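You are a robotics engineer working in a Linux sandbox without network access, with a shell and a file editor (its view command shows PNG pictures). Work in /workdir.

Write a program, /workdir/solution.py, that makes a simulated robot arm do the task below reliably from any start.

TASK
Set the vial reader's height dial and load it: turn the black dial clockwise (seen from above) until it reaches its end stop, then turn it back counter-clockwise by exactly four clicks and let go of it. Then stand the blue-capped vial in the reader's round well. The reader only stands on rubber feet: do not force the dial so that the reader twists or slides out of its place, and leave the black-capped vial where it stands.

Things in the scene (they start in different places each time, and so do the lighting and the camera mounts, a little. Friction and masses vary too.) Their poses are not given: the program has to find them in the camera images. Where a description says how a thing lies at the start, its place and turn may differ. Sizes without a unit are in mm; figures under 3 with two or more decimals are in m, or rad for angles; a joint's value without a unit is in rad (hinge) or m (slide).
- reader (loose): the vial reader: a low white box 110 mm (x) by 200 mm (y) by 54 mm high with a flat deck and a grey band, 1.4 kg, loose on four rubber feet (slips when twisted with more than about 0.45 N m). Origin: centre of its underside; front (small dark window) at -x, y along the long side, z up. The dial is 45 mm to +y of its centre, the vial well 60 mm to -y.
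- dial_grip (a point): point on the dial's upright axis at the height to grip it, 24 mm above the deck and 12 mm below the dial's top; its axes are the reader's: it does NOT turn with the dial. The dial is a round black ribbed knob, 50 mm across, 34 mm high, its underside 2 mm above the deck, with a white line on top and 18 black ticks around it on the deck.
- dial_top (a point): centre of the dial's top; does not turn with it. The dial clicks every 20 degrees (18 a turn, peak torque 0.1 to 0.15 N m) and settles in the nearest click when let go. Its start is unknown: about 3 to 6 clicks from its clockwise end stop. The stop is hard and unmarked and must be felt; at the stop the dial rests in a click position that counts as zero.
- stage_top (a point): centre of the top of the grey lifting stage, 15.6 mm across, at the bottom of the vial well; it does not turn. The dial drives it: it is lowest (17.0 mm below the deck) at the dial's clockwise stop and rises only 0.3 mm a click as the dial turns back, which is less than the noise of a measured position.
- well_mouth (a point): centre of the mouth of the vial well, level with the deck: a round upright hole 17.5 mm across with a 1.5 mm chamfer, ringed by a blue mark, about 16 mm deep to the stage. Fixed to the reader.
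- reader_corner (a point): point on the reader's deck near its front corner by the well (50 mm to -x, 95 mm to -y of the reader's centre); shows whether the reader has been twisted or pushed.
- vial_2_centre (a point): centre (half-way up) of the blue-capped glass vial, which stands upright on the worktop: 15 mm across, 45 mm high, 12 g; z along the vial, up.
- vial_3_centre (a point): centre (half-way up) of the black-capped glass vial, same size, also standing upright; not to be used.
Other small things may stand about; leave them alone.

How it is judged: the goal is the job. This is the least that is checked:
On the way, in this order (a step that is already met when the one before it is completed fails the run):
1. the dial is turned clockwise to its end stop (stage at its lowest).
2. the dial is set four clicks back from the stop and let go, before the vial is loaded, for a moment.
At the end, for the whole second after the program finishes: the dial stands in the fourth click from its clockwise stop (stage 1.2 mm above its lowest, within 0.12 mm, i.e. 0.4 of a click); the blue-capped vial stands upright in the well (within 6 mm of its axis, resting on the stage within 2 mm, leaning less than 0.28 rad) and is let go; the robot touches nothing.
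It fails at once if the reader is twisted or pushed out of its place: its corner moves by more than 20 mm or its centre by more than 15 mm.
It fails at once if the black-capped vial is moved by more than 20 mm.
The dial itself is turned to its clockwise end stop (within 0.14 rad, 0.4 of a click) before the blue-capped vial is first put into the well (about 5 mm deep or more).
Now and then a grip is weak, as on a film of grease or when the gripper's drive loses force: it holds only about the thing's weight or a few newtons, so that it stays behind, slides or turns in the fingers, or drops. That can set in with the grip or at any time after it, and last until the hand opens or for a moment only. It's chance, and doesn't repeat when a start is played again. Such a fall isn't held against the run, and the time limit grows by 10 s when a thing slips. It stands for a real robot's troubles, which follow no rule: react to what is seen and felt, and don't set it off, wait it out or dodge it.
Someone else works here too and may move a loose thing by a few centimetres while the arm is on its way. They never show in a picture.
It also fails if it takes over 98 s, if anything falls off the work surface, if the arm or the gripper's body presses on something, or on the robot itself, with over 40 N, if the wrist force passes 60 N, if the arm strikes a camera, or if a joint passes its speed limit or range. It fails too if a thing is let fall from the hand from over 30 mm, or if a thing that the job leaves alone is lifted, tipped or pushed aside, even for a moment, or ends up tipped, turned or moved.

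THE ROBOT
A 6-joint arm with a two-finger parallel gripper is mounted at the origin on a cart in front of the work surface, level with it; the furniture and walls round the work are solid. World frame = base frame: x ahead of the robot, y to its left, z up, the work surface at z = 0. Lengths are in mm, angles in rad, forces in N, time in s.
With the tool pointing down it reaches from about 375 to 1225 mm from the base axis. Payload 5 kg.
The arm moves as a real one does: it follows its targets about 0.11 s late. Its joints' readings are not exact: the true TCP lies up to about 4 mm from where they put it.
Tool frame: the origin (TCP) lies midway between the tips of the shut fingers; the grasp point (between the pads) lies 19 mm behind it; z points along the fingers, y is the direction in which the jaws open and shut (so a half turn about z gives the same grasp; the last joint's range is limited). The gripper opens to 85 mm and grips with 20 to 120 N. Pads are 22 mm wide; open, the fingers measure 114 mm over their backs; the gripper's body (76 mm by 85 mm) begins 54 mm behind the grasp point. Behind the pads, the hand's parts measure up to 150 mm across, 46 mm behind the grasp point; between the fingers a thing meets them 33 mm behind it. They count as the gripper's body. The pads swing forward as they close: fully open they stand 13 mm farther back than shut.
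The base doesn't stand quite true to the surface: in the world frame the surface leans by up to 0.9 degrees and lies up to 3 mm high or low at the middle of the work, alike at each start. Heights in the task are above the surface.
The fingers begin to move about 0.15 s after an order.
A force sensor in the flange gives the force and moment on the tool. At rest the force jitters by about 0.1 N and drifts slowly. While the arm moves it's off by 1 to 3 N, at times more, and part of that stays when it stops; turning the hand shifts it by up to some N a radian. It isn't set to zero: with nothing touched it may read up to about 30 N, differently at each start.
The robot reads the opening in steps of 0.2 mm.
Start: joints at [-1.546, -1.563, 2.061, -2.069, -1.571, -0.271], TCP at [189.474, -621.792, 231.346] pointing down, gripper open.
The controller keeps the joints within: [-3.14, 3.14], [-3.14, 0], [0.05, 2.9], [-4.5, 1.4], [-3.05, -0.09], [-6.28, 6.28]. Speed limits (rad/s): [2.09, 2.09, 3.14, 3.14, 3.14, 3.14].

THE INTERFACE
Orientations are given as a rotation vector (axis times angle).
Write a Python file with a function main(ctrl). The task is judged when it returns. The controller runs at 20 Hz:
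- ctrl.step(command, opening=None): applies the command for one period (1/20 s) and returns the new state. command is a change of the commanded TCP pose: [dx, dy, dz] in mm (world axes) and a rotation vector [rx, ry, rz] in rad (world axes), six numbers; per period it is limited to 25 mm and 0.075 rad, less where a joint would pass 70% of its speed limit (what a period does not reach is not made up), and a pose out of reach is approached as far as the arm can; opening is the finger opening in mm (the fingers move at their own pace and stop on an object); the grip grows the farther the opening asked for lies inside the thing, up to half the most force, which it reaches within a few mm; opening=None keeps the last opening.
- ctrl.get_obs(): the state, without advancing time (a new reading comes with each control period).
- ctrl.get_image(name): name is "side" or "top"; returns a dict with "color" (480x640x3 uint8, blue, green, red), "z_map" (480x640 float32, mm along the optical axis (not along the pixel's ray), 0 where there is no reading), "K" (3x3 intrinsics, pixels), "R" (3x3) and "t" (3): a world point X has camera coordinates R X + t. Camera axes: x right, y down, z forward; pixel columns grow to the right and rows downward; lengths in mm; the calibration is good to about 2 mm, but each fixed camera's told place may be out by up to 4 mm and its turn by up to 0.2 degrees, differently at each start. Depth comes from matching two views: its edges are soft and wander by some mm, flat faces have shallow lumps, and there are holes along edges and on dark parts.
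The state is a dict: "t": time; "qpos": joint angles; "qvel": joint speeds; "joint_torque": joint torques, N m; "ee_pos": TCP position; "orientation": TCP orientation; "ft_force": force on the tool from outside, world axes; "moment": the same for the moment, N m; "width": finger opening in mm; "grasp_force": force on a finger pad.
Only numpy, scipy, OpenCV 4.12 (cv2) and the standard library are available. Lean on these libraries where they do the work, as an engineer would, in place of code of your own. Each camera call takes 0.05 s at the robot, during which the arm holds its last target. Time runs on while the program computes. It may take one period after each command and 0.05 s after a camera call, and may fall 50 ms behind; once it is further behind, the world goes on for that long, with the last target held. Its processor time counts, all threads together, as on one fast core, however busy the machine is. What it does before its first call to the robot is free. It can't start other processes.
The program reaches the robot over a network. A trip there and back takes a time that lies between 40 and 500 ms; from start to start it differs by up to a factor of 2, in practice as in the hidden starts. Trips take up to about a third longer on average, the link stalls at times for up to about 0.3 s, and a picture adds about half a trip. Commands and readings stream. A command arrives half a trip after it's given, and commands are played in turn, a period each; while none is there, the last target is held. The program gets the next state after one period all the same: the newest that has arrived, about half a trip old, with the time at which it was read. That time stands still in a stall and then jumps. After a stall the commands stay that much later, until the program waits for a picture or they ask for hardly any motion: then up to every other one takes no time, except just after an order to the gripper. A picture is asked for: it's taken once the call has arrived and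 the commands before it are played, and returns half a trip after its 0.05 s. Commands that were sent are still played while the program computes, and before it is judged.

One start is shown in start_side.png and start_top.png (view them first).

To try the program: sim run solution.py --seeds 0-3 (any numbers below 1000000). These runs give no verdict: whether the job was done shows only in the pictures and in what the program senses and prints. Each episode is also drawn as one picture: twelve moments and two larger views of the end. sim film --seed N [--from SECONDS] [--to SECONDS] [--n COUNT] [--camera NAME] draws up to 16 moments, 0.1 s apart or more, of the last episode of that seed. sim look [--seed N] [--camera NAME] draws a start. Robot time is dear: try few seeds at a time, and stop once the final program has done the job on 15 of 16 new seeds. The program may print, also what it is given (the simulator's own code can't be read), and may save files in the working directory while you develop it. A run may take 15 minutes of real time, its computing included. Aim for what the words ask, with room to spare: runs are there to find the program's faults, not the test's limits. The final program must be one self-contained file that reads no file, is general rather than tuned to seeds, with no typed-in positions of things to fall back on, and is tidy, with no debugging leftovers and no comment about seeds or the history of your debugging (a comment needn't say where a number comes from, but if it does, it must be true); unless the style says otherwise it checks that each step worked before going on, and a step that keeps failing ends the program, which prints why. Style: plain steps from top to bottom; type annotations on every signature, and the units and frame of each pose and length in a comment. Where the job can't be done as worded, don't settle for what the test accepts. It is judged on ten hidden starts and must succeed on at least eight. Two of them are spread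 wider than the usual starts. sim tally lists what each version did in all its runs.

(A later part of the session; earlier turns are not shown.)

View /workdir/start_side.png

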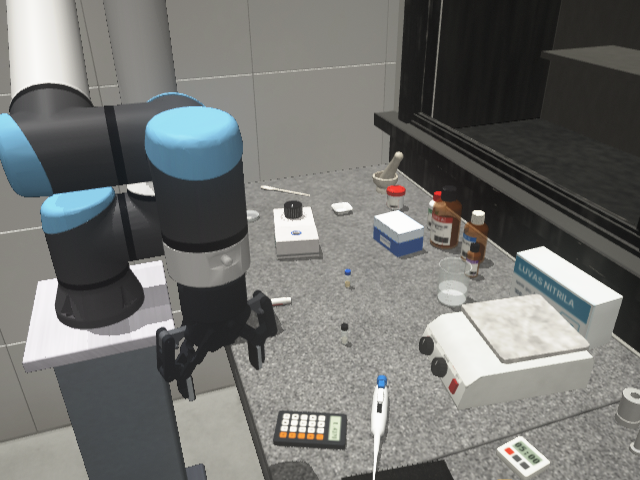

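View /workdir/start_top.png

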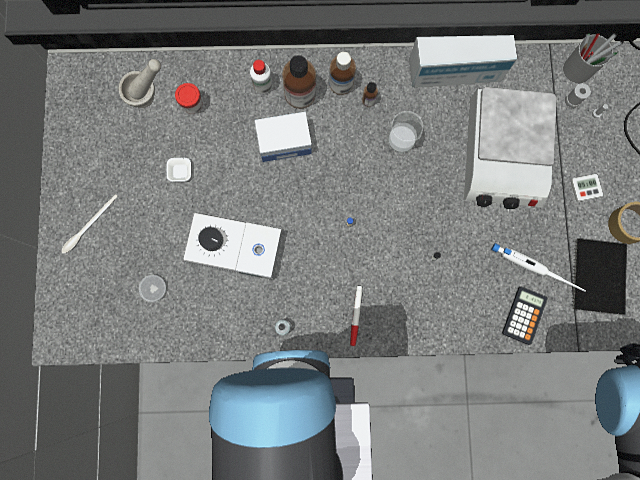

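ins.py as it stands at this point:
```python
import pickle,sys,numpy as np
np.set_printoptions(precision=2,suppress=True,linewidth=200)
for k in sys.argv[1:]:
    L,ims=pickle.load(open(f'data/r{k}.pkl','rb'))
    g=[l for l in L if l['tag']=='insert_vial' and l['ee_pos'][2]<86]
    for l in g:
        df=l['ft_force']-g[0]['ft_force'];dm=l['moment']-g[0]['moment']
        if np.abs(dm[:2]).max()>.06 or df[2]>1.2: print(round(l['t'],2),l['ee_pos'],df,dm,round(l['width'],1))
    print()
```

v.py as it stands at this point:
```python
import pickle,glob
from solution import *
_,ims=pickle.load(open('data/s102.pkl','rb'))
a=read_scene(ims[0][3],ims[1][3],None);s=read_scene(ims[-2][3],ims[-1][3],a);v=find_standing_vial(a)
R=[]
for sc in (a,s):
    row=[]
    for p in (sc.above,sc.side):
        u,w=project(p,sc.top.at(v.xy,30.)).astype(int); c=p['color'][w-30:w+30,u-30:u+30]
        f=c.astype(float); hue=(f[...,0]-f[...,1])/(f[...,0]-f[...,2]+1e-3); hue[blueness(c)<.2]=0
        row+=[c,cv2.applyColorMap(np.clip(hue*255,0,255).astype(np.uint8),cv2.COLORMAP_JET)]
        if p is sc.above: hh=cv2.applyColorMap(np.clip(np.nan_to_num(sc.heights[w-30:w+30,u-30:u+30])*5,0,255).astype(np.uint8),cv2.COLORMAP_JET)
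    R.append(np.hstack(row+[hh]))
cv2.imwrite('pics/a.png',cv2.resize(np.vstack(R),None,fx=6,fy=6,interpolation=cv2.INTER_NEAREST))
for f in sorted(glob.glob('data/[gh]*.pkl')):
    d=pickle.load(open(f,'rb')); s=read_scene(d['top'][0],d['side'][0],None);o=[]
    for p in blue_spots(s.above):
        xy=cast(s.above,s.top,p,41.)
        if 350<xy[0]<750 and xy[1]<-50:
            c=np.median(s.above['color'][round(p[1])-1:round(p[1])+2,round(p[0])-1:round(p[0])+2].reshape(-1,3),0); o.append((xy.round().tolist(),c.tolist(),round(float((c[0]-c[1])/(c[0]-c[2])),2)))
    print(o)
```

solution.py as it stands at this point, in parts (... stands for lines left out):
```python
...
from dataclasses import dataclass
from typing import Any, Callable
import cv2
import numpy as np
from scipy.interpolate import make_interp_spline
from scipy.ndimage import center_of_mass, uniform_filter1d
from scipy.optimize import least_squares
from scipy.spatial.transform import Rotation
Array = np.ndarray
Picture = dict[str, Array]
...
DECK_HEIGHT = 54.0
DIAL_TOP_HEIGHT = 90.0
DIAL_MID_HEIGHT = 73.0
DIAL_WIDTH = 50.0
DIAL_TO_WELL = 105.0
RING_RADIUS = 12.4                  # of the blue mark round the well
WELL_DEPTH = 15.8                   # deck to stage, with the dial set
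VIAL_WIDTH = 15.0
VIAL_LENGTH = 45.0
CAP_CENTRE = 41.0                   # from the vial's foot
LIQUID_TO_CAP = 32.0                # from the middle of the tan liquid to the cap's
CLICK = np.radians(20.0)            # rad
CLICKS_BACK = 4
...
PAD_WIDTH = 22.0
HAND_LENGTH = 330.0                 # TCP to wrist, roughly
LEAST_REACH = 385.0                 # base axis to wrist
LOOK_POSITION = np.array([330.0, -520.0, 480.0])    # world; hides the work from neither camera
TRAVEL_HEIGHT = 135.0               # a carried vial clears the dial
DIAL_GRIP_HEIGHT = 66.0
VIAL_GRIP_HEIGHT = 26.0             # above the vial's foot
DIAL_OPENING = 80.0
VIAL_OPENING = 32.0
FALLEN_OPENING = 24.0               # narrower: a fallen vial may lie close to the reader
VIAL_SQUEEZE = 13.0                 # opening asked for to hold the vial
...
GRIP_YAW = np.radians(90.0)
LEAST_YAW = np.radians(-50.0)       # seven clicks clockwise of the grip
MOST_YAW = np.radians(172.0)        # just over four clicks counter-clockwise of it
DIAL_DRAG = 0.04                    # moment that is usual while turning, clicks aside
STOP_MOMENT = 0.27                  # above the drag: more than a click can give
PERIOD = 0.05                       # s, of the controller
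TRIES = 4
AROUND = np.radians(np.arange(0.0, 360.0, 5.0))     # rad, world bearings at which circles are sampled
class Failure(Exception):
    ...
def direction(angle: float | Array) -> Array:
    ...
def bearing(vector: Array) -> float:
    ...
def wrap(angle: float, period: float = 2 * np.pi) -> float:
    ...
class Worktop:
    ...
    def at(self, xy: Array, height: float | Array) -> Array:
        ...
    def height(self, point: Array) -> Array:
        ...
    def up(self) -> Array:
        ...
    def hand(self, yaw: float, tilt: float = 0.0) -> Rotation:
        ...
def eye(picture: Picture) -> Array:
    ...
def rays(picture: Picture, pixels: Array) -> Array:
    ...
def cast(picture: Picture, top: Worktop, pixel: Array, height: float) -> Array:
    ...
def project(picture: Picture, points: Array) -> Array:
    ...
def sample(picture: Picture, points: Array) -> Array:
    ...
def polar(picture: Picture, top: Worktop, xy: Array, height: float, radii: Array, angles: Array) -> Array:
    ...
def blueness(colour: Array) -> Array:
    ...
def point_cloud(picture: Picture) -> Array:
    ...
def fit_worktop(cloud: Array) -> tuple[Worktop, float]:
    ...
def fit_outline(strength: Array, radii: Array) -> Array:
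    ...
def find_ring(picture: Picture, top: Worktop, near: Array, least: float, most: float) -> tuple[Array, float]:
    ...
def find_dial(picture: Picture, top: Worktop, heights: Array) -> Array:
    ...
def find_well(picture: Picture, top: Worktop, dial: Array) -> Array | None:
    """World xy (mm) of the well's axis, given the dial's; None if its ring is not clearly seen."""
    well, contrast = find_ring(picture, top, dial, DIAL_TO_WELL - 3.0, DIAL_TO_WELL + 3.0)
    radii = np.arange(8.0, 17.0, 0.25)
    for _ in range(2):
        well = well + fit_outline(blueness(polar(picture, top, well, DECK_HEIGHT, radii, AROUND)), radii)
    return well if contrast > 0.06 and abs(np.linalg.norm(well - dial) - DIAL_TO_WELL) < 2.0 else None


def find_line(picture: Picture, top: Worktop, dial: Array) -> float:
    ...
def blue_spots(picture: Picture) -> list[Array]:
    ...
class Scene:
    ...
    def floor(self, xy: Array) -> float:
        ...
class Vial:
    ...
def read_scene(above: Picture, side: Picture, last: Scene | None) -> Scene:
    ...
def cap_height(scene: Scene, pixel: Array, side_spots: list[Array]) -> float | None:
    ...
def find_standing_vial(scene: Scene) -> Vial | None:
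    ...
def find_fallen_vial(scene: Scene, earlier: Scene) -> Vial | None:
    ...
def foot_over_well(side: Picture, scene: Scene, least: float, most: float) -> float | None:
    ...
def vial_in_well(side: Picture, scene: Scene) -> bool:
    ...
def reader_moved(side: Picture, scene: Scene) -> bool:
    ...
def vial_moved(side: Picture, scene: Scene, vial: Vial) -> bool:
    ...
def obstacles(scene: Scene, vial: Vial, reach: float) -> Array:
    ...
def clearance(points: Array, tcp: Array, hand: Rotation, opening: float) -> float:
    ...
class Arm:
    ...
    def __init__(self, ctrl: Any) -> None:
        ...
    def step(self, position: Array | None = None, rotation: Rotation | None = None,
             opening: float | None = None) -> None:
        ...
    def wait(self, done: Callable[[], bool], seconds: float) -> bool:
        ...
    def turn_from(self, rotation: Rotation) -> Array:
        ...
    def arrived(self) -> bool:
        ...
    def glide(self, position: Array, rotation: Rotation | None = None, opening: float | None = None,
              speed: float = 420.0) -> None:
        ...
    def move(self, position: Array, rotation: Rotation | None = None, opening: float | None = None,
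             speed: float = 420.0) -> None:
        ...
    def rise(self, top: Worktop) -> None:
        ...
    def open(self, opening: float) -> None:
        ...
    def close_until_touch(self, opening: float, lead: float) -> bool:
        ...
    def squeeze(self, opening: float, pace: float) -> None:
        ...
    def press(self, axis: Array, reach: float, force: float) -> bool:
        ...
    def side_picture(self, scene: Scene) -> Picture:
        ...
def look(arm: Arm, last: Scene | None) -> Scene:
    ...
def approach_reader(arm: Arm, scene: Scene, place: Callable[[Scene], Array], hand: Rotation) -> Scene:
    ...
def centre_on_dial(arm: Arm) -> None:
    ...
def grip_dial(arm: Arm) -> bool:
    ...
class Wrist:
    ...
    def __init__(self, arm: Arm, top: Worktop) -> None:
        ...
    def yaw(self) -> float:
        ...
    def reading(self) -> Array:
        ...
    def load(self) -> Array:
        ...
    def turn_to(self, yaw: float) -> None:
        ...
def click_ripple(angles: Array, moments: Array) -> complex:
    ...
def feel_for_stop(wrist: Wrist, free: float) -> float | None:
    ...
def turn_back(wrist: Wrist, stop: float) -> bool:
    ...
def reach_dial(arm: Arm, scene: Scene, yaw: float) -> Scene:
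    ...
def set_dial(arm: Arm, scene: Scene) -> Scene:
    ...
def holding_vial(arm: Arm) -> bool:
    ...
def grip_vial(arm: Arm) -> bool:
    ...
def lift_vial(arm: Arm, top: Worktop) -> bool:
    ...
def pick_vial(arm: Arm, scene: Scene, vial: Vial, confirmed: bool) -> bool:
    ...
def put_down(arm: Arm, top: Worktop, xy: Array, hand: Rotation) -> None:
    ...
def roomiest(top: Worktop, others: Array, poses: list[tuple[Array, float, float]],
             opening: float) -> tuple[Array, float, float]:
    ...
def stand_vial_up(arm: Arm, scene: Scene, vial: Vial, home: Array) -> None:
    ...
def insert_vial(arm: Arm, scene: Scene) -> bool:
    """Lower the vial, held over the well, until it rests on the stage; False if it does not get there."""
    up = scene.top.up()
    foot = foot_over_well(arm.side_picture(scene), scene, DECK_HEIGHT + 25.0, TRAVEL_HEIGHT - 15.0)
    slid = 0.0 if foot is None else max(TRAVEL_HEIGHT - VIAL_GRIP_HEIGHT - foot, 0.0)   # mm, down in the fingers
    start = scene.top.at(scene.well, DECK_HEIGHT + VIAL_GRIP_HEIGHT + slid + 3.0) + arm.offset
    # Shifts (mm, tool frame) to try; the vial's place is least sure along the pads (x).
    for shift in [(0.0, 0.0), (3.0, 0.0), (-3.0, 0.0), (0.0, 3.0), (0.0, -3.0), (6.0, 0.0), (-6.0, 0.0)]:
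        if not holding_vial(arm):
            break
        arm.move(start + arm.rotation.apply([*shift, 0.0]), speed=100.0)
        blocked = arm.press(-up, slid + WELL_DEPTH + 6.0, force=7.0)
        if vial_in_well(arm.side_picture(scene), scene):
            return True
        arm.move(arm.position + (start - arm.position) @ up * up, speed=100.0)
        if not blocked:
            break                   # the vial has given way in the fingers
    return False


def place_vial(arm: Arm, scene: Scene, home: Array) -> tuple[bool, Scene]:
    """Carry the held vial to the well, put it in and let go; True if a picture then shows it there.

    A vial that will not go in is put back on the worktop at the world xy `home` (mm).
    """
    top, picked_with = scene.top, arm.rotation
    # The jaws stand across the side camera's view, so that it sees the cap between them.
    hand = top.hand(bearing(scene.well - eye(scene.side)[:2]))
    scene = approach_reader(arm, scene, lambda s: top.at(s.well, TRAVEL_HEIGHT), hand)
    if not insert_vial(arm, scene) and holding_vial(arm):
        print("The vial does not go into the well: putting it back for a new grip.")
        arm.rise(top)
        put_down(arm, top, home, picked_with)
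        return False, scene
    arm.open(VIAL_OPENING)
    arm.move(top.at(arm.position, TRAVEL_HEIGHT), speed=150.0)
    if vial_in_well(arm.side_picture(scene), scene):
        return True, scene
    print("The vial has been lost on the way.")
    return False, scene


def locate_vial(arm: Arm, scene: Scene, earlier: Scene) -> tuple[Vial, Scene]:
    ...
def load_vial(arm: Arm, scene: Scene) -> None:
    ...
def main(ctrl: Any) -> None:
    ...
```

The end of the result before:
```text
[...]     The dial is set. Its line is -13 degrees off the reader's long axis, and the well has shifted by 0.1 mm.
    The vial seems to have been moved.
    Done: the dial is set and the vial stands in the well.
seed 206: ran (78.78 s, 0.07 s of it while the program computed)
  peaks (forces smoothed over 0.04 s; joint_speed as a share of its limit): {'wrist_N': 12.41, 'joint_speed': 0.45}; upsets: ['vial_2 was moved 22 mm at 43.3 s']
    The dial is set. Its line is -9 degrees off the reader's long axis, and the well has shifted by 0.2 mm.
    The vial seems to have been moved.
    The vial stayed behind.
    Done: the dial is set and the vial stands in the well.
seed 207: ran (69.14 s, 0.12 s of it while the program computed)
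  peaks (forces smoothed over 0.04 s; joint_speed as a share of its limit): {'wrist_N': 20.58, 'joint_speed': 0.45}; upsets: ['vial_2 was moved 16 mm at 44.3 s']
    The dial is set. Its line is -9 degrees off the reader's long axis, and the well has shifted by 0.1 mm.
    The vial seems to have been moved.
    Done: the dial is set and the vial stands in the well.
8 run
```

```bash
cd /workdir; ls -t pics | head -3; sim film --seed 202 --from 42 --to 75 --n 16; sim film --seed 206 --from 52 --to 60 --n 12
```

```text
film_61_207.png
film_61_206.png
film_61_205.png
picture: /workdir/pics/part_3_202.png
picture: /workdir/pics/part_4_206.png
```

View /workdir/pics/part_3_202.png

View /workdir/pics/part_4_206.png

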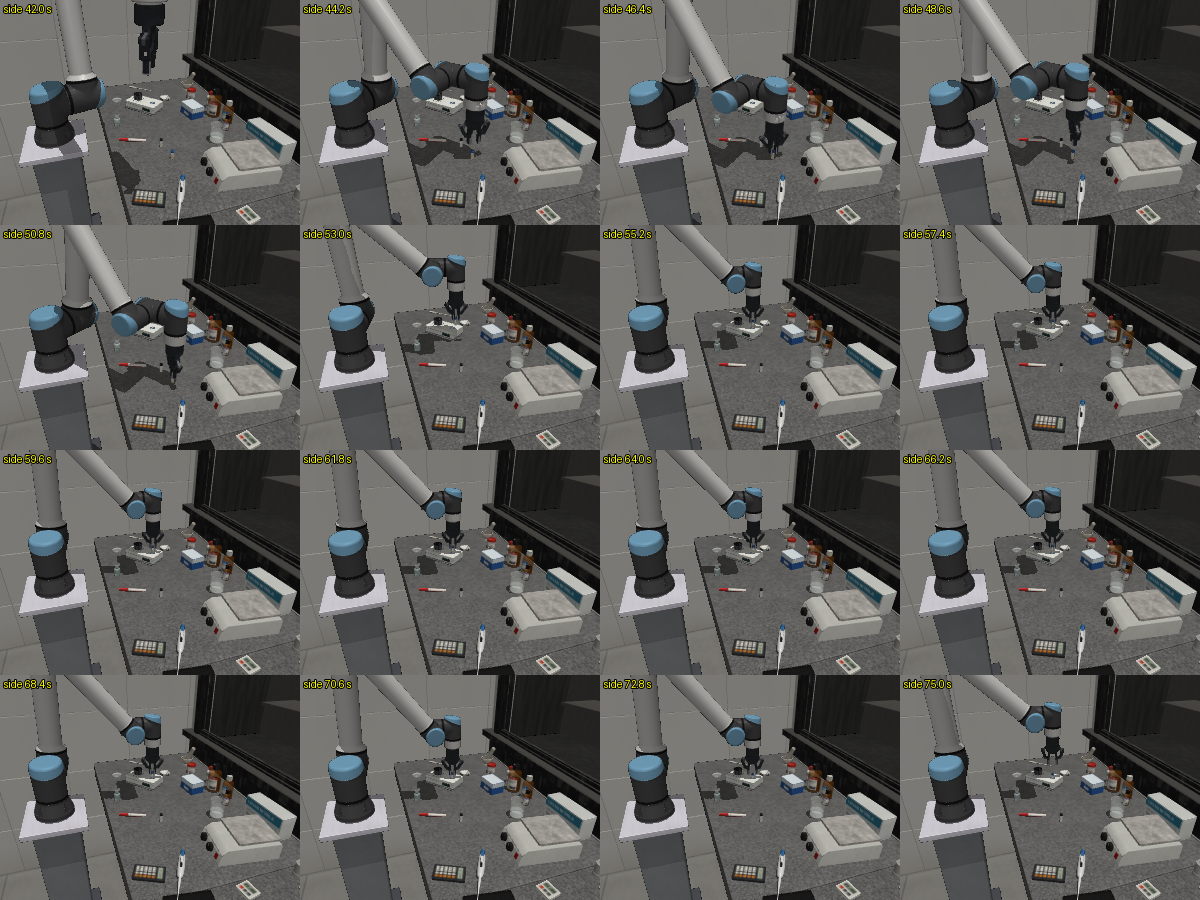

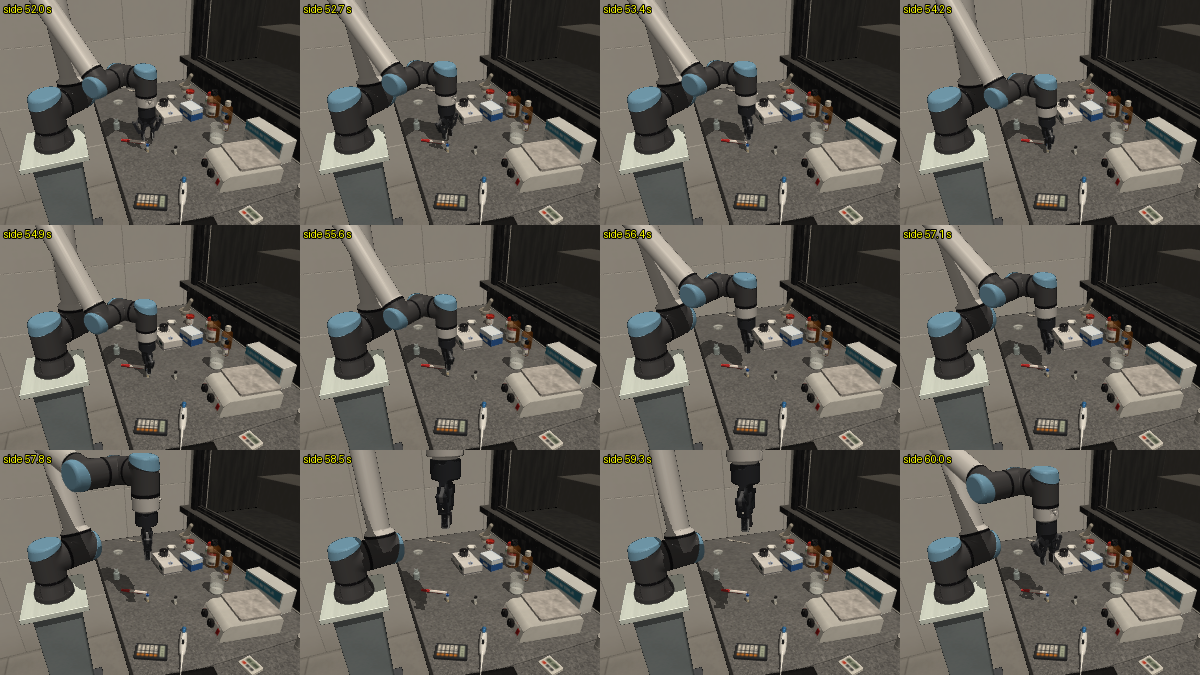

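```bash
cd /workdir; cat solution.py wrap.txt > t.py; sim run t.py --seeds 202 | tee o.txt; k=$(awk '/ log /{print $2}' o.txt); python3 pl.py data/r$k.pkl; python3 ins.py $k | awk 'NR<60'
```

View /workdir/pics/p.png

```text
seed 202: ran (75.01 s, 0.09 s of it while the program computed)
  peaks (forces smoothed over 0.04 s; joint_speed as a share of its limit): {'wrist_N': 20.56, 'joint_speed': 0.45}
  printed:
    1.3 look: ('dial [486.8 207.6] well [555.8 127.1] yaw -49.4 line -9.2', array([0., 0., 0.]))
    5.6 reach_dial: dial [486.8 207.6] well [555.8 127.1] yaw -49.4 line -9.2
    33.7 feel_for_stop: 80.8
    37.8 turn_back: (True, [(0.08-0.03j), (0.09-0.02j), (0.09-0.01j), (0.09-0.02j)])
    41.4 look: ('dial [486.7 207.7] well [555.6 127.2] yaw -49.4 line -10.1', array([ 0.4, -1.3,  0. ]))
    The dial is set. Its line is -10 degrees off the reader's long axis, and the well has shifted by 0.2 mm.
    41.4 find_standing_vial: Vial(xy=array([ 502.75085802, -328.41910127]), floor=0.0, heading=None)
    51.8 pick_vial: True
    53.6 foot_over_well: 106.2
    56.7 foot_over_well: 49.5
    59.4 foot_over_well: 52.2
    62.2 foot_over_well: 49.5
    64.9 foot_over_well: 50.9
    71.7 foot_over_well: 34.8
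    71.7 insert_vial: (True, 'depth', 15.6)
    73.4 foot_over_well: 35.9
    Done: the dial is set and the vial stands in the well.
    log 8143
seed 202 drawn, picture: /workdir/pics/film_62_202.png
1 run
56.46 [556.02 125.93  80.35] [-0.38 -0.07  2.11] [0.05 0.08 0.  ] 13.5
56.52 [556.1  125.94  80.13] [-0.69  0.34  4.72] [ 0.14  0.32 -0.01] 13.5
56.56 [556.17 125.95  79.98] [-1.69  0.7   6.69] [ 0.21  0.5  -0.01] 13.5
56.61 [556.24 125.96  79.84] [-2.12  1.03  8.35] [ 0.28  0.68 -0.01] 13.5
56.66 [556.3  125.96  79.72] [-2.29  1.35  8.41] [ 0.36  0.77 -0.01] 13.5
56.96 [555.84 126.01  79.76] [-0.73  1.44 -0.66] [0.33 0.27 0.01] 13.5
57.01 [555.84 126.01  79.85] [-0.57  1.05 -0.75] [0.31 0.23 0.  ] 13.5
57.07 [555.84 126.01  79.9 ] [-0.53  1.28 -0.94] [0.31 0.2  0.01] 13.5
57.11 [555.77 126.01  80.09] [-0.45  1.02 -0.62] [0.26 0.17 0.01] 13.5
59.26 [556.96 128.78  80.41] [-0.88 -0.05  2.93] [-0.02  0.26  0.01] 13.5
59.31 [557.02 128.77  80.28] [-1.49 -0.17  5.57] [-0.03  0.57  0.01] 13.5
59.37 [557.11 128.77  80.1 ] [-2.91 -0.1   8.93] [-0.04  0.96  0.  ] 13.5
59.41 [557.18 128.76  79.99] [-3.69  0.11 11.01] [-0.04  1.22  0.01] 13.5
59.73 [557.08 128.77  80.36] [-1.11 -0.65  3.02] [-0.05  0.34 -0.01] 13.5
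59.77 [557.04 128.77  80.4 ] [-0.72 -0.54  2.43] [-0.06  0.27 -0.  ] 13.5
59.83 [557.03 128.77  80.4 ] [-0.72 -0.71  2.38] [-0.06  0.23 -0.  ] 13.5
62.08 [555.08 123.08  80.53] [-0.29  0.55  1.72] [ 0.05  0.03 -0.  ] 13.5
62.12 [555.16 123.1   80.37] [-1.68  1.53  6.54] [0.31 0.54 0.01] 13.5
62.17 [555.27 123.12  80.27] [-2.98  1.9   9.62] [ 0.45  0.86 -0.  ] 13.5
62.23 [555.38 123.14  80.18] [-3.99  2.64 12.79] [ 0.58  1.18 -0.  ] 13.5
62.55 [555.2  123.11  80.5 ] [0.2  0.52 0.95] [ 0.06  0.03 -0.  ] 13.5
62.65 [555.14 123.08  80.52] [0.42 0.78 0.71] [ 0.05 -0.07 -0.  ] 13.5
64.79 [558.88 125.01  80.44] [-1.03  0.39  4.36] [ 0.12  0.38 -0.  ] 13.5
64.85 [558.99 125.02  80.32] [-2.91  1.26  9.34] [ 0.27  0.98 -0.  ] 13.5
64.91 [559.11 125.04  80.22] [-4.71  1.25 13.22] [ 0.38  1.47 -0.01] 13.5
65.22 [558.93 125.02  80.54] [-0.21  0.31  0.48] [-0.02  0.1   0.  ] 13.5
65.87 [558.17 125.21  85.85] [ 0.85 -0.25  0.05] [-0.01 -0.07  0.01] 13.5
67.47 [553.21 126.85  80.24] [0.24 0.49 2.13] [ 0.06  0.11 -0.  ] 13.5
67.51 [553.25 126.86  80.12] [0.11 0.63 2.93] [0.08 0.17 0.  ] 13.5
67.57 [553.27 126.86  79.89] [1.33 0.86 0.02] [ 0.12 -0.3  -0.  ] 13.5
67.62 [553.27 126.88  79.67] [1.44 1.09 0.58] [ 0.24 -0.32  0.  ] 13.5
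67.67 [553.32 126.88  79.45] [1.35 0.8  0.78] [ 0.16 -0.37  0.01] 13.5
67.72 [553.36 126.87  79.24] [1.77 0.57 1.27] [ 0.14 -0.4  -0.  ] 13.5
67.77 [553.37 126.86  79.07] [1.84 0.63 1.23] [ 0.14 -0.4   0.01] 13.5
67.81 [553.38 126.86  78.92] [1.63 0.94 1.26] [ 0.15 -0.41  0.  ] 13.5
67.87 [553.39 126.86  78.68] [1.43 0.86 1.26] [ 0.14 -0.43  0.  ] 13.5
67.92 [553.4  126.86  78.47] [1.69 1.07 1.25] [ 0.14 -0.43  0.  ] 13.5
67.97 [553.41 126.86  78.27] [1.63 0.56 0.99] [ 0.14 -0.43  0.  ] 13.5
68.02 [553.41 126.86  78.08] [2.03 0.76 1.3 ] [ 0.14 -0.44  0.  ] 13.5
68.07 [553.42 126.86  77.91] [2.12 0.59 1.4 ] [ 0.15 -0.45  0.  ] 13.5
68.12 [553.42 126.86  77.71] [2.01 0.68 1.24] [ 0.15 -0.45  0.  ] 13.5
68.17 [553.43 126.86  77.51] [1.84 0.49 1.63] [ 0.15 -0.46  0.  ] 13.5
68.22 [553.43 126.86  77.3 ] [1.93 0.66 1.03] [ 0.15 -0.47  0.01] 13.5
68.28 [553.44 126.86  77.08] [1.98 0.63 1.43] [ 0.15 -0.48 -0.  ] 13.5
68.32 [553.45 126.86  76.92] [1.98 0.49 1.09] [ 0.14 -0.47 -0.  ] 13.5
68.37 [553.45 126.86  76.73] [2.09 0.63 1.27] [ 0.15 -0.48  0.01] 13.5
68.42 [553.45 126.86  76.54] [1.81 0.88 1.54] [ 0.15 -0.49  0.01] 13.5
68.47 [553.46 126.86  76.31] [1.72 0.62 1.56] [ 0.15 -0.49  0.01] 13.5
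68.52 [553.46 126.86  76.14] [1.71 0.68 1.47] [ 0.15 -0.51  0.  ] 13.5
68.57 [553.47 126.86  75.95] [1.56 0.41 1.45] [ 0.15 -0.5  -0.01] 13.5
68.62 [553.47 126.86  75.76] [1.79 0.51 1.31] [ 0.14 -0.5   0.01] 13.5
68.67 [553.48 126.86  75.57] [1.66 0.17 1.01] [ 0.13 -0.5   0.  ] 13.5
68.71 [553.48 126.86  75.4 ] [1.6  0.69 1.12] [ 0.14 -0.51  0.01] 13.5
68.77 [553.48 126.86  75.17] [1.58 0.64 1.09] [ 0.15 -0.51  0.01] 13.5
68.82 [553.49 126.86  74.99] [1.66 0.58 1.04] [ 0.14 -0.52  0.01] 13.5
68.86 [553.49 126.86  74.83] [1.61 0.6  1.07] [ 0.15 -0.52  0.  ] 13.5
68.92 [553.49 126.86  74.58] [2.2  0.65 1.48] [ 0.15 -0.53  0.  ] 13.5
68.97 [553.5  126.86  74.4 ] [2.11 0.46 1.94] [ 0.15 -0.53 -0.  ] 13.5
69.02 [553.5  126.86  74.23] [2.21 0.32 1.93] [ 0.15 -0.53 -0.  ] 13.5
```

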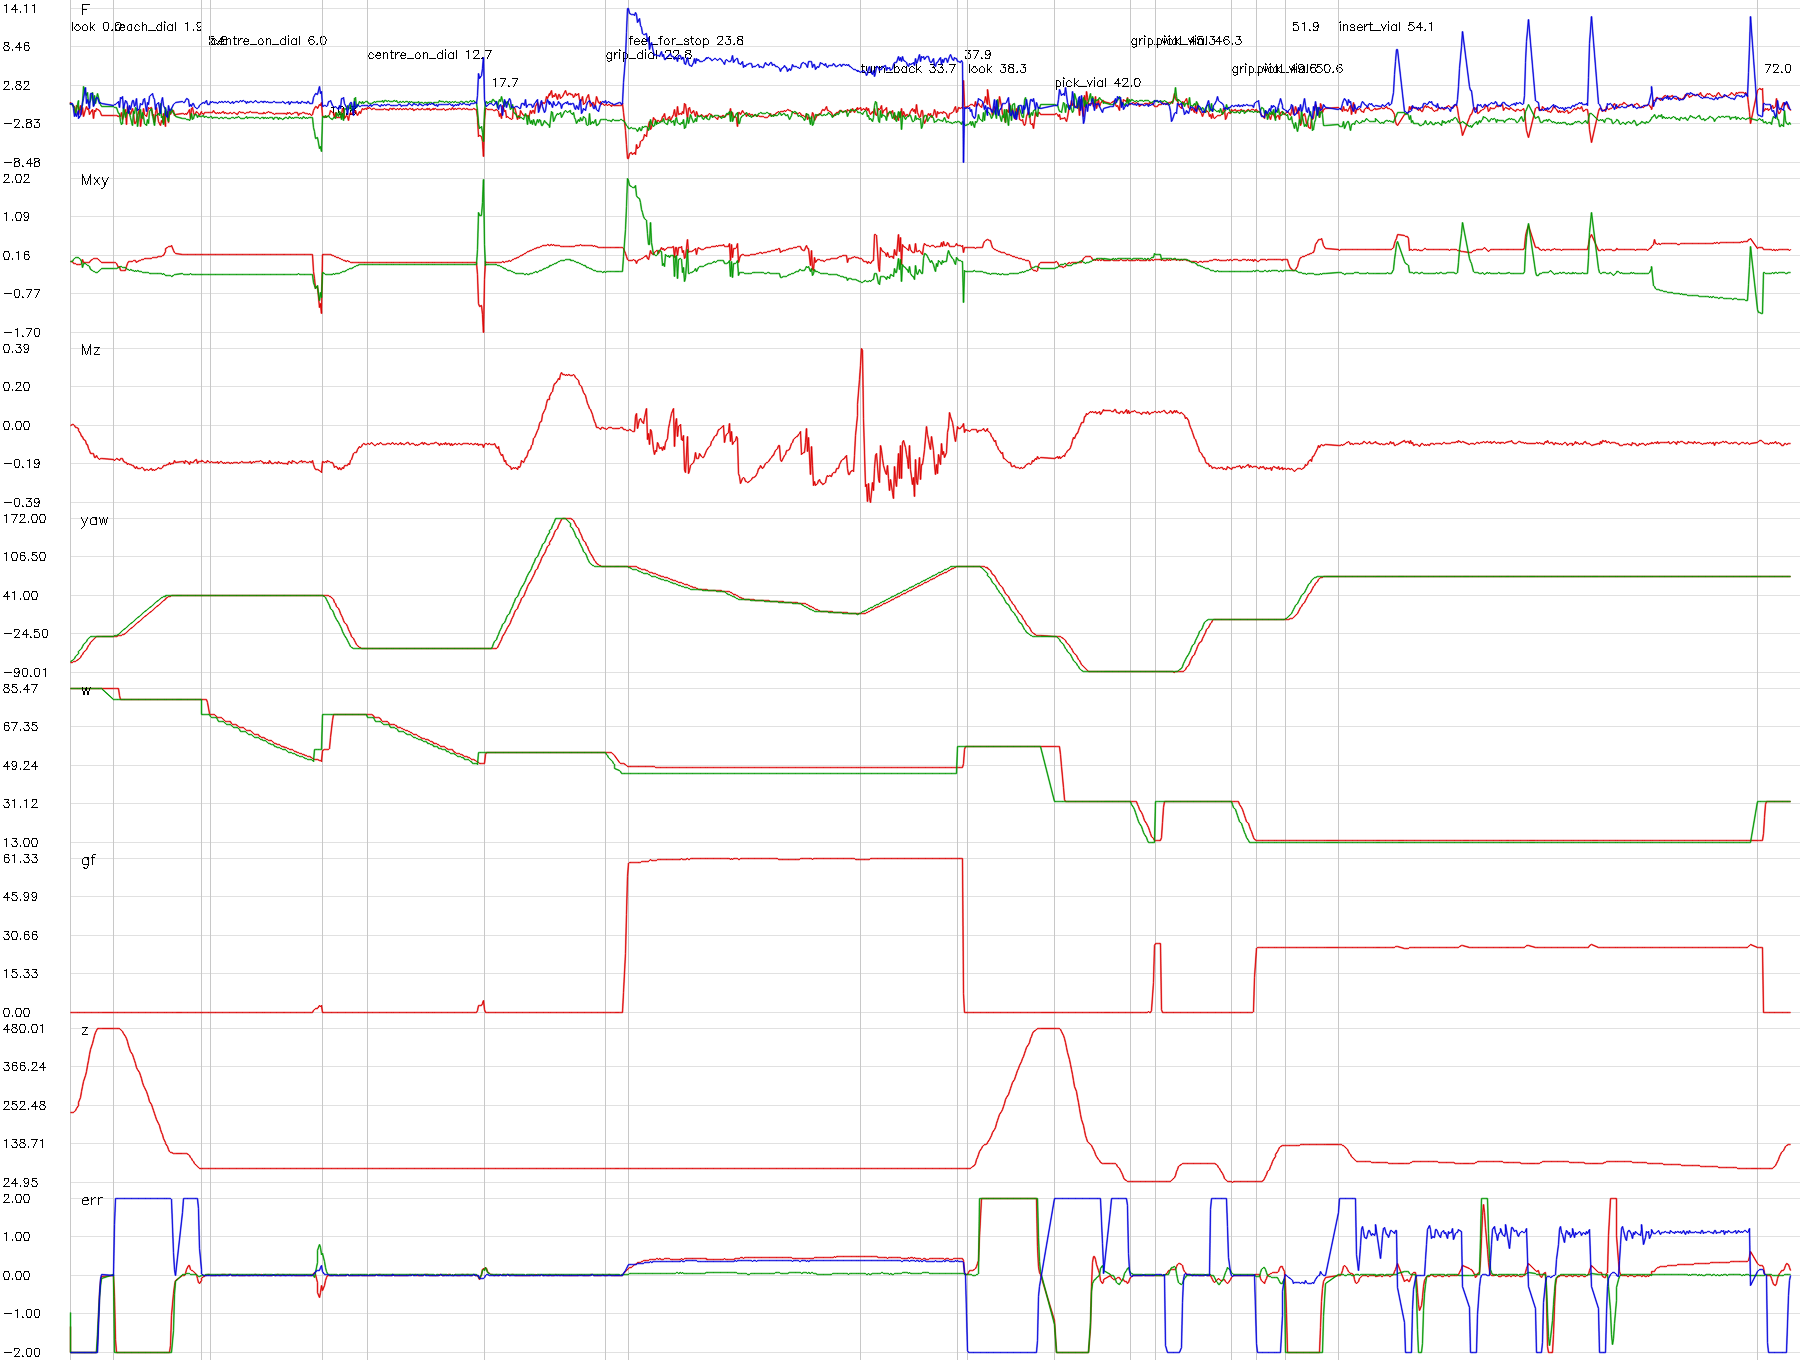

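```bash
cd /workdir; python3 - <<'E'
s=open('solution.py').read()
def rep(a,b):
    global s
    assert s.count(a)==1,a
    s=s.replace(a,b)
def between(a,b,new):
    global s
    s=s[:s.index(a)]+new+s[s.index(b):]
rep('''    return well if contrast > 0.06 and abs(np.linalg.norm(well - dial) - DIAL_TO_WELL) < 2.0 else None
''','''    if contrast < 0.06 or abs(np.linalg.norm(well - dial) - DIAL_TO_WELL) > 2.5:
        return None
    return dial + DIAL_TO_WELL * direction(bearing(well - dial))
''')
between("    start = scene.top.at(scene.well, DECK","def place_vial(",'''    aim = scene.top.at(scene.well, DECK_HEIGHT + VIAL_GRIP_HEIGHT) + arm.offset    # TCP with the foot in the mouth
    # Shifts (mm, world) to try; the vial's place is least sure along the pads, the tool's x.
    pattern = [(0, 0), (2.4, 0), (-2.4, 0), (1.2, 2.1), (-1.2, -2.1), (1.2, -2.1), (-1.2, 2.1), (4.8, 0), (-4.8, 0)]
    shifts = [arm.rotation.apply([x, y, 0.0]) for x, y in pattern]
    rise = slid + 3.0               # mm above `aim` at which a try starts
    for number in range(len(pattern) + 1):
        if not shifts or not holding_vial(arm):
            break
        arm.move(aim + shifts.pop(0) + rise * up, speed=100.0)
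        rest = arm.state["moment"]
        blocked = arm.press(-up, rise + WELL_DEPTH + 3.0, force=7.0)
        if vial_in_well(arm.side_picture(scene), scene):
            return True
        if not blocked:
            break                   # the vial has given way in the fingers
        # On the chamfer the vial is pushed towards the well's axis, which the moment at the flange shows.
        arm.wait(arm.arrived, 1.0)
        push = np.cross(up, arm.state["moment"] - rest)
        if number == 0 and np.linalg.norm(push) > 0.12:
            shifts.insert(0, 1.6 * push / np.linalg.norm(push))
        rise = max((arm.position - aim) @ up, 0.0) + 2.5
        arm.glide(arm.position + (rise - (arm.position - aim) @ up) * up, speed=100.0)
    return False


''')
open('solution.py','w').write(s)
E
awk 'length>120' solution.py; cat > h4.txt <<'E'
def _main(ctrl):
    arm=Arm(ctrl); key=int(abs(arm.state['ft_force'][0])*1e3); scene=look(arm,None)
    arm.offset=np.array({8143:(.4,-1.3,0),6554:(-.8,-.6,0),2711:(2.9,-1.7,0)}[key])
    real=insert_vial
    def iv(arm,scene):
        arm.offset=arm.offset+np.array({8143:(.7,-.8,0),6554:(-2.5,2.5,0),2711:(-1.5,-1.8,0)}[key]); return real(arm,scene)
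    globals()['insert_vial']=iv
    try: load_vial(arm,scene); print('Done')
    except Failure as f: print(f)
E
cat solution.py wrap.txt h4.txt > t.py; sim run t.py --seeds 202,0,5 | grep -v -e drawn -e look -e find
```

```text
seed 202: ran (24.56 s, 0.07 s of it while the program computed)
  peaks (forces smoothed over 0.04 s; joint_speed as a share of its limit): {'wrist_N': 21.0, 'joint_speed': 0.45}
  printed:
    11.7 pick_vial: True
    13.4 foot_over_well: 105.8
    16.4 foot_over_well: 49.8
    21.4 foot_over_well: 34.7
    21.4 insert_vial: (True, 'depth', 15.5)
    23.0 foot_over_well: 35.2
    Done
    log 8143
seed 0: ran (47.86 s, 0.23 s of it while the program computed)
  peaks (forces smoothed over 0.04 s; joint_speed as a share of its limit): {'wrist_N': 19.54, 'joint_speed': 0.43}
  printed:
    The vial stayed behind.
    12.2 pick_vial: False
    24.8 pick_vial: True
    26.3 foot_over_well: 106.7
    29.4 foot_over_well: 52.9
    31.1 foot_over_well: 52.3
    32.8 foot_over_well: 53.8
    34.5 foot_over_well: 50.8
    36.1 foot_over_well: 53.5
    37.8 foot_over_well: 52.1
    39.4 foot_over_well: 53.7
    44.7 foot_over_well: 36.4
    44.7 insert_vial: (True, 'depth', 16.1)
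    46.3 foot_over_well: 36.6
    Done
    log 6554
seed 5: ran (21.21 s, 0.09 s of it while the program computed)
  peaks (forces smoothed over 0.04 s; joint_speed as a share of its limit): {'wrist_N': 11.41, 'joint_speed': 0.45}
  printed:
    11.1 pick_vial: True
    12.7 foot_over_well: 107.3
    18.2 foot_over_well: 35.3
    18.2 insert_vial: (True, 'depth', 16.4)
    19.7 foot_over_well: 35.5
    Done
    log 2711
3 run
```

```bash
cd /workdir; sim run solution.py --seeds 300-307 | grep -v -e printed
```

```text
seed 300: ran (67.35 s, 0.12 s of it while the program computed)
  peaks (forces smoothed over 0.04 s; joint_speed as a share of its limit): {'wrist_N': 22.85, 'joint_speed': 0.44}; upsets: ['vial_2 was moved 15 mm at 42.7 s']
    The dial is set. Its line is -9 degrees off the reader's long axis, and the well has shifted by 0.2 mm.
    The vial seems to have been moved.
    Done: the dial is set and the vial stands in the well.
seed 301: ran (63.08 s)
  peaks (forces smoothed over 0.04 s; joint_speed as a share of its limit): {'wrist_N': 20.29, 'joint_speed': 0.44}; upsets: ['vial_2 was moved 23 mm at 3.4 s']
    The dial is set. Its line is -9 degrees off the reader's long axis, and the well has shifted by 0.1 mm.
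    Done: the dial is set and the vial stands in the well.
seed 302: ran (61.86 s, 0.12 s of it while the program computed)
  peaks (forces smoothed over 0.04 s; joint_speed as a share of its limit): {'wrist_N': 14.23, 'joint_speed': 0.45}; upsets: ['vial_2 was moved 35 mm at 37.8 s']
    The dial is set. Its line is -11 degrees off the reader's long axis, and the well has shifted by 0.1 mm.
    The vial seems to have been moved.
    Done: the dial is set and the vial stands in the well.
seed 303: ran (64.13 s, 0.11 s of it while the program computed)
  peaks (forces smoothed over 0.04 s; joint_speed as a share of its limit): {'wrist_N': 20.51, 'joint_speed': 0.44}
    The dial is set. Its line is -10 degrees off the reader's long axis, and the well has shifted by 0.1 mm.
    Done: the dial is set and the vial stands in the well.
seed 304: ran (57.29 s)
  peaks (forces smoothed over 0.04 s; joint_speed as a share of its limit): {'wrist_N': 22.02, 'joint_speed': 0.44}
    The dial is set. Its line is -6 degrees off the reader's long axis, and the well has shifted by 0.2 mm.
    Done: the dial is set and the vial stands in the well.
seed 305: ran (58.73 s, 0.05 s of it while the program computed)
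  peaks (forces smoothed over 0.04 s; joint_speed as a share of its limit): {'wrist_N': 18.55, 'joint_speed': 0.44}; upsets: ['vial_2 was moved 32 mm at 35.4 s']
    The dial is set. Its line is -9 degrees off the reader's long axis, and the well has shifted by 0.1 mm.
    The vial seems to have been moved.
    Done: the dial is set and the vial stands in the well.
seed 306: ran (65.47 s)
  peaks (forces smoothed over 0.04 s; joint_speed as a share of its limit): {'wrist_N': 16.31, 'joint_speed': 0.44}; upsets: ['vial_2 was moved 31 mm at 3.5 s']
    The dial is set. Its line is -9 degrees off the reader's long axis, and the well has shifted by 0.1 mm.
    Done: the dial is set and the vial stands in the well.
seed 307: ran (52.41 s, 0.05 s of it while the program computed)
  peaks (forces smoothed over 0.04 s; joint_speed as a share of its limit): {'wrist_N': 14.31, 'joint_speed': 0.44}
    The dial is set. Its line is -11 degrees off the reader's long axis, and the well has shifted by 0.1 mm.
    Done: the dial is set and the vial stands in the well.
seed 300 drawn, picture: /workdir/pics/film_73_300.png
seed 301 drawn, picture: /workdir/pics/film_73_301.png
seed 302 drawn, picture: /workdir/pics/film_73_302.png
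seed 303 drawn, picture: /workdir/pics/film_73_303.png
seed 304 drawn, picture: /workdir/pics/film_73_304.png
seed 305 drawn, picture: /workdir/pics/film_73_305.png
seed 306 drawn, picture: /workdir/pics/film_73_306.png
seed 307 drawn, picture: /workdir/pics/film_73_307.png
8 run
```

```bash
cd /workdir; sim run solution.py --seeds 308-315 | grep -v -e printed -e drawn; python3 - <<'E'
import cv2,glob,numpy as np
T=[]
for s in range(300,316):
    im=cv2.imread(glob.glob(f'pics/film_*_{s}.png')[0]); c=cv2.resize(im[820:1050,810:1040],None,fx=2,fy=2,interpolation=cv2.INTER_CUBIC)
    c=np.clip(c*1.4,0,255).astype(np.uint8); cv2.putText(c,str(s),(5,25),0,.8,(0,255,255),2);T.append(c)
cv2.imwrite('pics/a.png',np.vstack([np.hstack(T[i:i+4]) for i in range(0,16,4)]))
E
```

View /workdir/pics/a.png

```text
seed 308: ran (63.43 s, 0.05 s of it while the program computed)
  peaks (forces smoothed over 0.04 s; joint_speed as a share of its limit): {'wrist_N': 13.62, 'joint_speed': 0.44}; upsets: ['vial_2 was moved 21 mm at 39.1 s']
    The dial is set. Its line is -11 degrees off the reader's long axis, and the well has shifted by 0.1 mm.
    The vial seems to have been moved.
    Done: the dial is set and the vial stands in the well.
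seed 309: ran (57.15 s, 0.06 s of it while the program computed)
  peaks (forces smoothed over 0.04 s; joint_speed as a share of its limit): {'wrist_N': 19.83, 'joint_speed': 0.44}
    The dial is set. Its line is -11 degrees off the reader's long axis, and the well has shifted by 0.1 mm.
    Done: the dial is set and the vial stands in the well.
seed 310: ran (60.54 s, 0.09 s of it while the program computed)
  peaks (forces smoothed over 0.04 s; joint_speed as a share of its limit): {'wrist_N': 18.38, 'joint_speed': 0.44}
    The dial is set. Its line is -11 degrees off the reader's long axis, and the well has shifted by 0.2 mm.
    Done: the dial is set and the vial stands in the well.
seed 311: ran (53.88 s, 0.17 s of it while the program computed)
  peaks (forces smoothed over 0.04 s; joint_speed as a share of its limit): {'wrist_N': 19.59, 'joint_speed': 0.44}
    The dial is set. Its line is -12 degrees off the reader's long axis, and the well has shifted by 0.2 mm.
    Done: the dial is set and the vial stands in the well.
seed 312: ran (66.35 s, 0.07 s of it while the program computed)
  peaks (forces smoothed over 0.04 s; joint_speed as a share of its limit): {'wrist_N': 21.05, 'joint_speed': 0.44}; upsets: ['vial_2 was moved 31 mm at 41.2 s']
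    The dial is set. Its line is -10 degrees off the reader's long axis, and the well has shifted by 0.1 mm.
    The vial seems to have been moved.
    Done: the dial is set and the vial stands in the well.
seed 313: ran (73.65 s, 0.18 s of it while the program computed)
  peaks (forces smoothed over 0.04 s; joint_speed as a share of its limit): {'wrist_N': 12.9, 'joint_speed': 0.45}; upsets: ['vial_2 was moved 16 mm at 38.0 s']
    The dial is set. Its line is -13 degrees off the reader's long axis, and the well has shifted by 0.1 mm.
    The vial seems to have been moved.
    The vial stayed behind.
    Done: the dial is set and the vial stands in the well.
seed 314: ran (63.01 s, 0.06 s of it while the program computed)
  peaks (forces smoothed over 0.04 s; joint_speed as a share of its limit): {'wrist_N': 16.22, 'joint_speed': 0.45}; upsets: ['vial_2 was moved 18 mm at 38.2 s']
    The dial is set. Its line is -9 degrees off the reader's long axis, and the well has shifted by 0.1 mm.
    The vial seems to have been moved.
    Done: the dial is set and the vial stands in the well.
seed 315: ran (63.63 s, 0.05 s of it while the program computed)
  peaks (forces smoothed over 0.04 s; joint_speed as a share of its limit): {'wrist_N': 17.12, 'joint_speed': 0.44}
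    The dial is set. Its line is -10 degrees off the reader's long axis, and the well has shifted by 0.1 mm.
    Done: the dial is set and the vial stands in the well.
8 run
```

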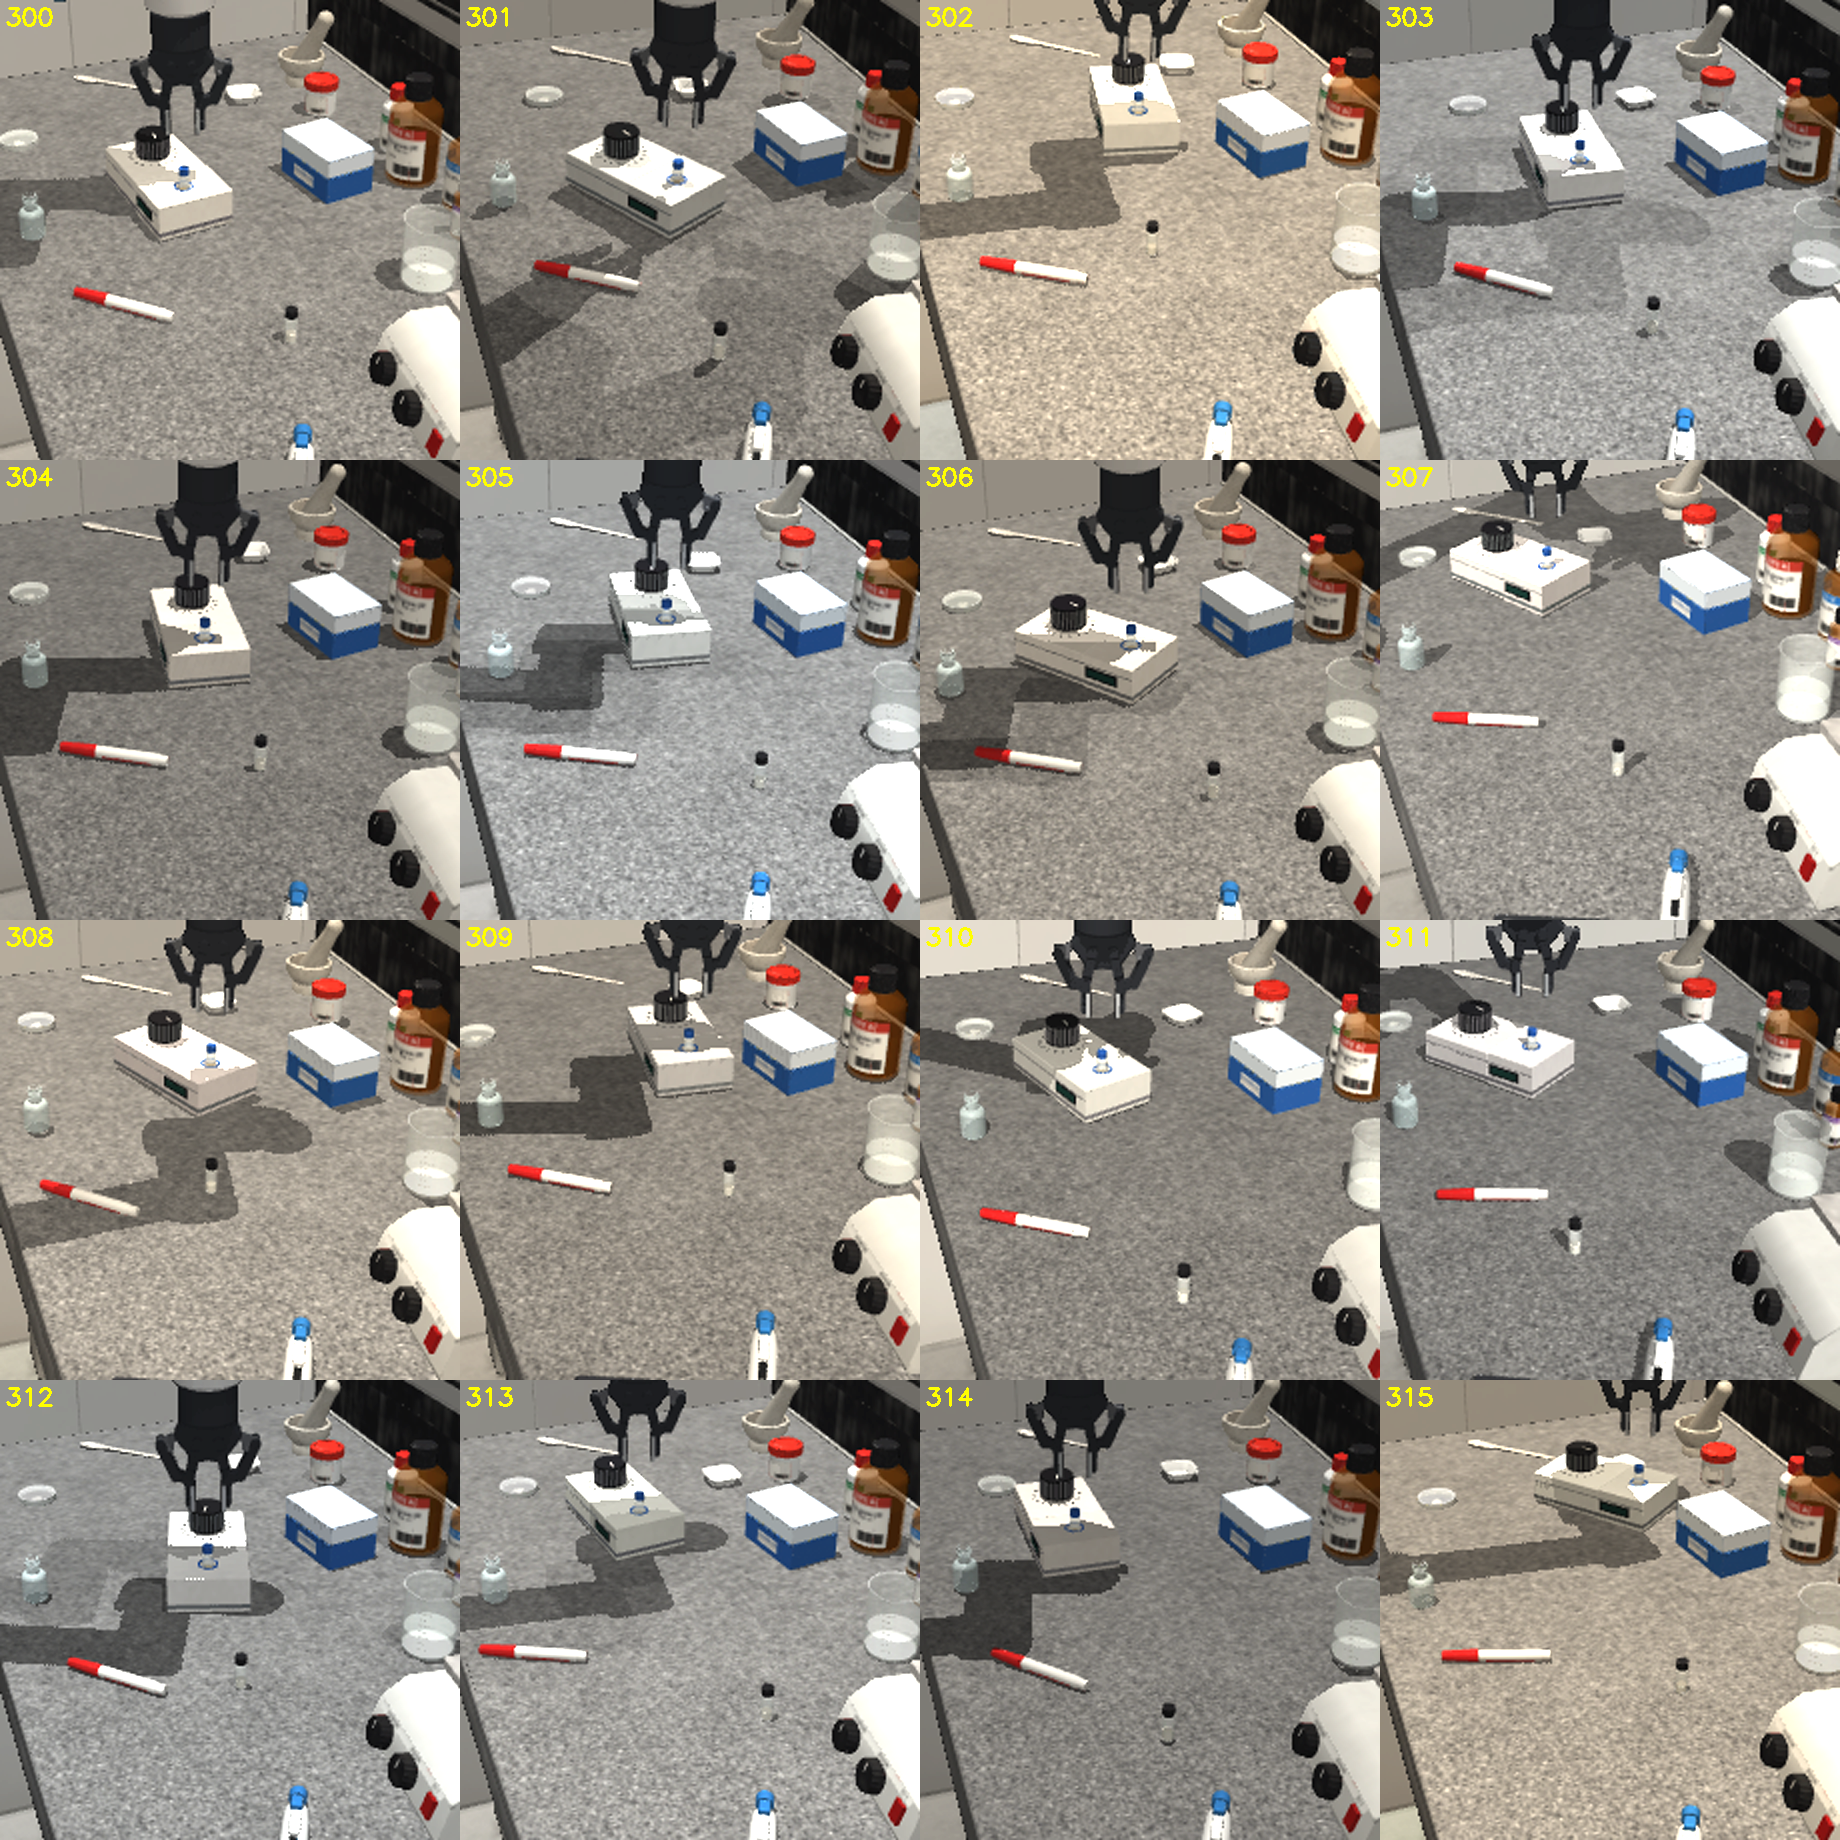

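```bash
cd /workdir; python3 - <<'E'
import ast,re
s=open('solution.py').read();t=ast.parse(s)
print('unannotated',[f.name for f in ast.walk(t) if isinstance(f,ast.FunctionDef) and (f.returns is None or any(a.annotation is None and a.arg!='self' for a in f.args.args))])
names=[n.name for n in ast.walk(t) if isinstance(n,(ast.FunctionDef,ast.ClassDef))]+re.findall(r'^([A-Z_]+) =',s,re.M)
print('unused',[n for n in names if len(re.findall(r'\b'+n+r'\b',s))<2]); print(re.findall(r'seed|pickle|debug',s,re.I),len(s.splitlines()))
E
sim tally | tail -40
```

```text
unannotated []
unused ['main']
[] 931
versions 1-9: 35 runs
version 10, t_slipin50.py: 1 runs, on seeds 13; peak wrist force 18 N, highest fall 0 mm, largest shift of a thing to be left alone 1 mm
version 11, t_slipback30.py: 1 runs, on seeds 14; peak wrist force 18 N, highest fall 0 mm, largest shift of a thing to be left alone 0 mm
version 12, t.py: 2 runs, on seeds 0,5; peak wrist force 23 N, highest fall 3 mm, largest shift of a thing to be left alone 0 mm
version 13, t_drop6.py: 1 runs, on seeds 11; peak wrist force 24 N, highest fall 71 mm, largest shift of a thing to be left alone 0 mm
version 14, t_drop10.py: 1 runs, on seeds 15; peak wrist force 27 N, highest fall 84 mm, largest shift of a thing to be left alone 0 mm
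version 15, t_slipback30.py: 1 runs, on seeds 14; peak wrist force 18 N, highest fall 0 mm, largest shift of a thing to be left alone 0 mm
version 16, solution.py: 8 runs, on seeds 100-107; peak wrist force 22 N, highest fall 0 mm, largest shift of a thing to be left alone 0 mm
version 17, t.py: 1 runs, on seeds 102; peak wrist force 2 N, highest fall 0 mm, largest shift of a thing to be left alone 0 mm
version 18, solution.py: 10 runs, on seeds 102-103,200-207; peak wrist force 23 N, highest fall 5 mm, largest shift of a thing to be left alone 0 mm
version 19, t.py: 1 runs, on seeds 202; peak wrist force 21 N, highest fall 0 mm, largest shift of a thing to be left alone 0 mm
version 20, t.py: 3 runs, on seeds 0,5,202; peak wrist force 21 N, highest fall 2 mm, largest shift of a thing to be left alone 0 mm
version 21, solution.py as it stands: 16 runs, on seeds 300-315; peak wrist force 23 N, highest fall 8 mm, largest shift of a thing to be left alone 0 mm
```

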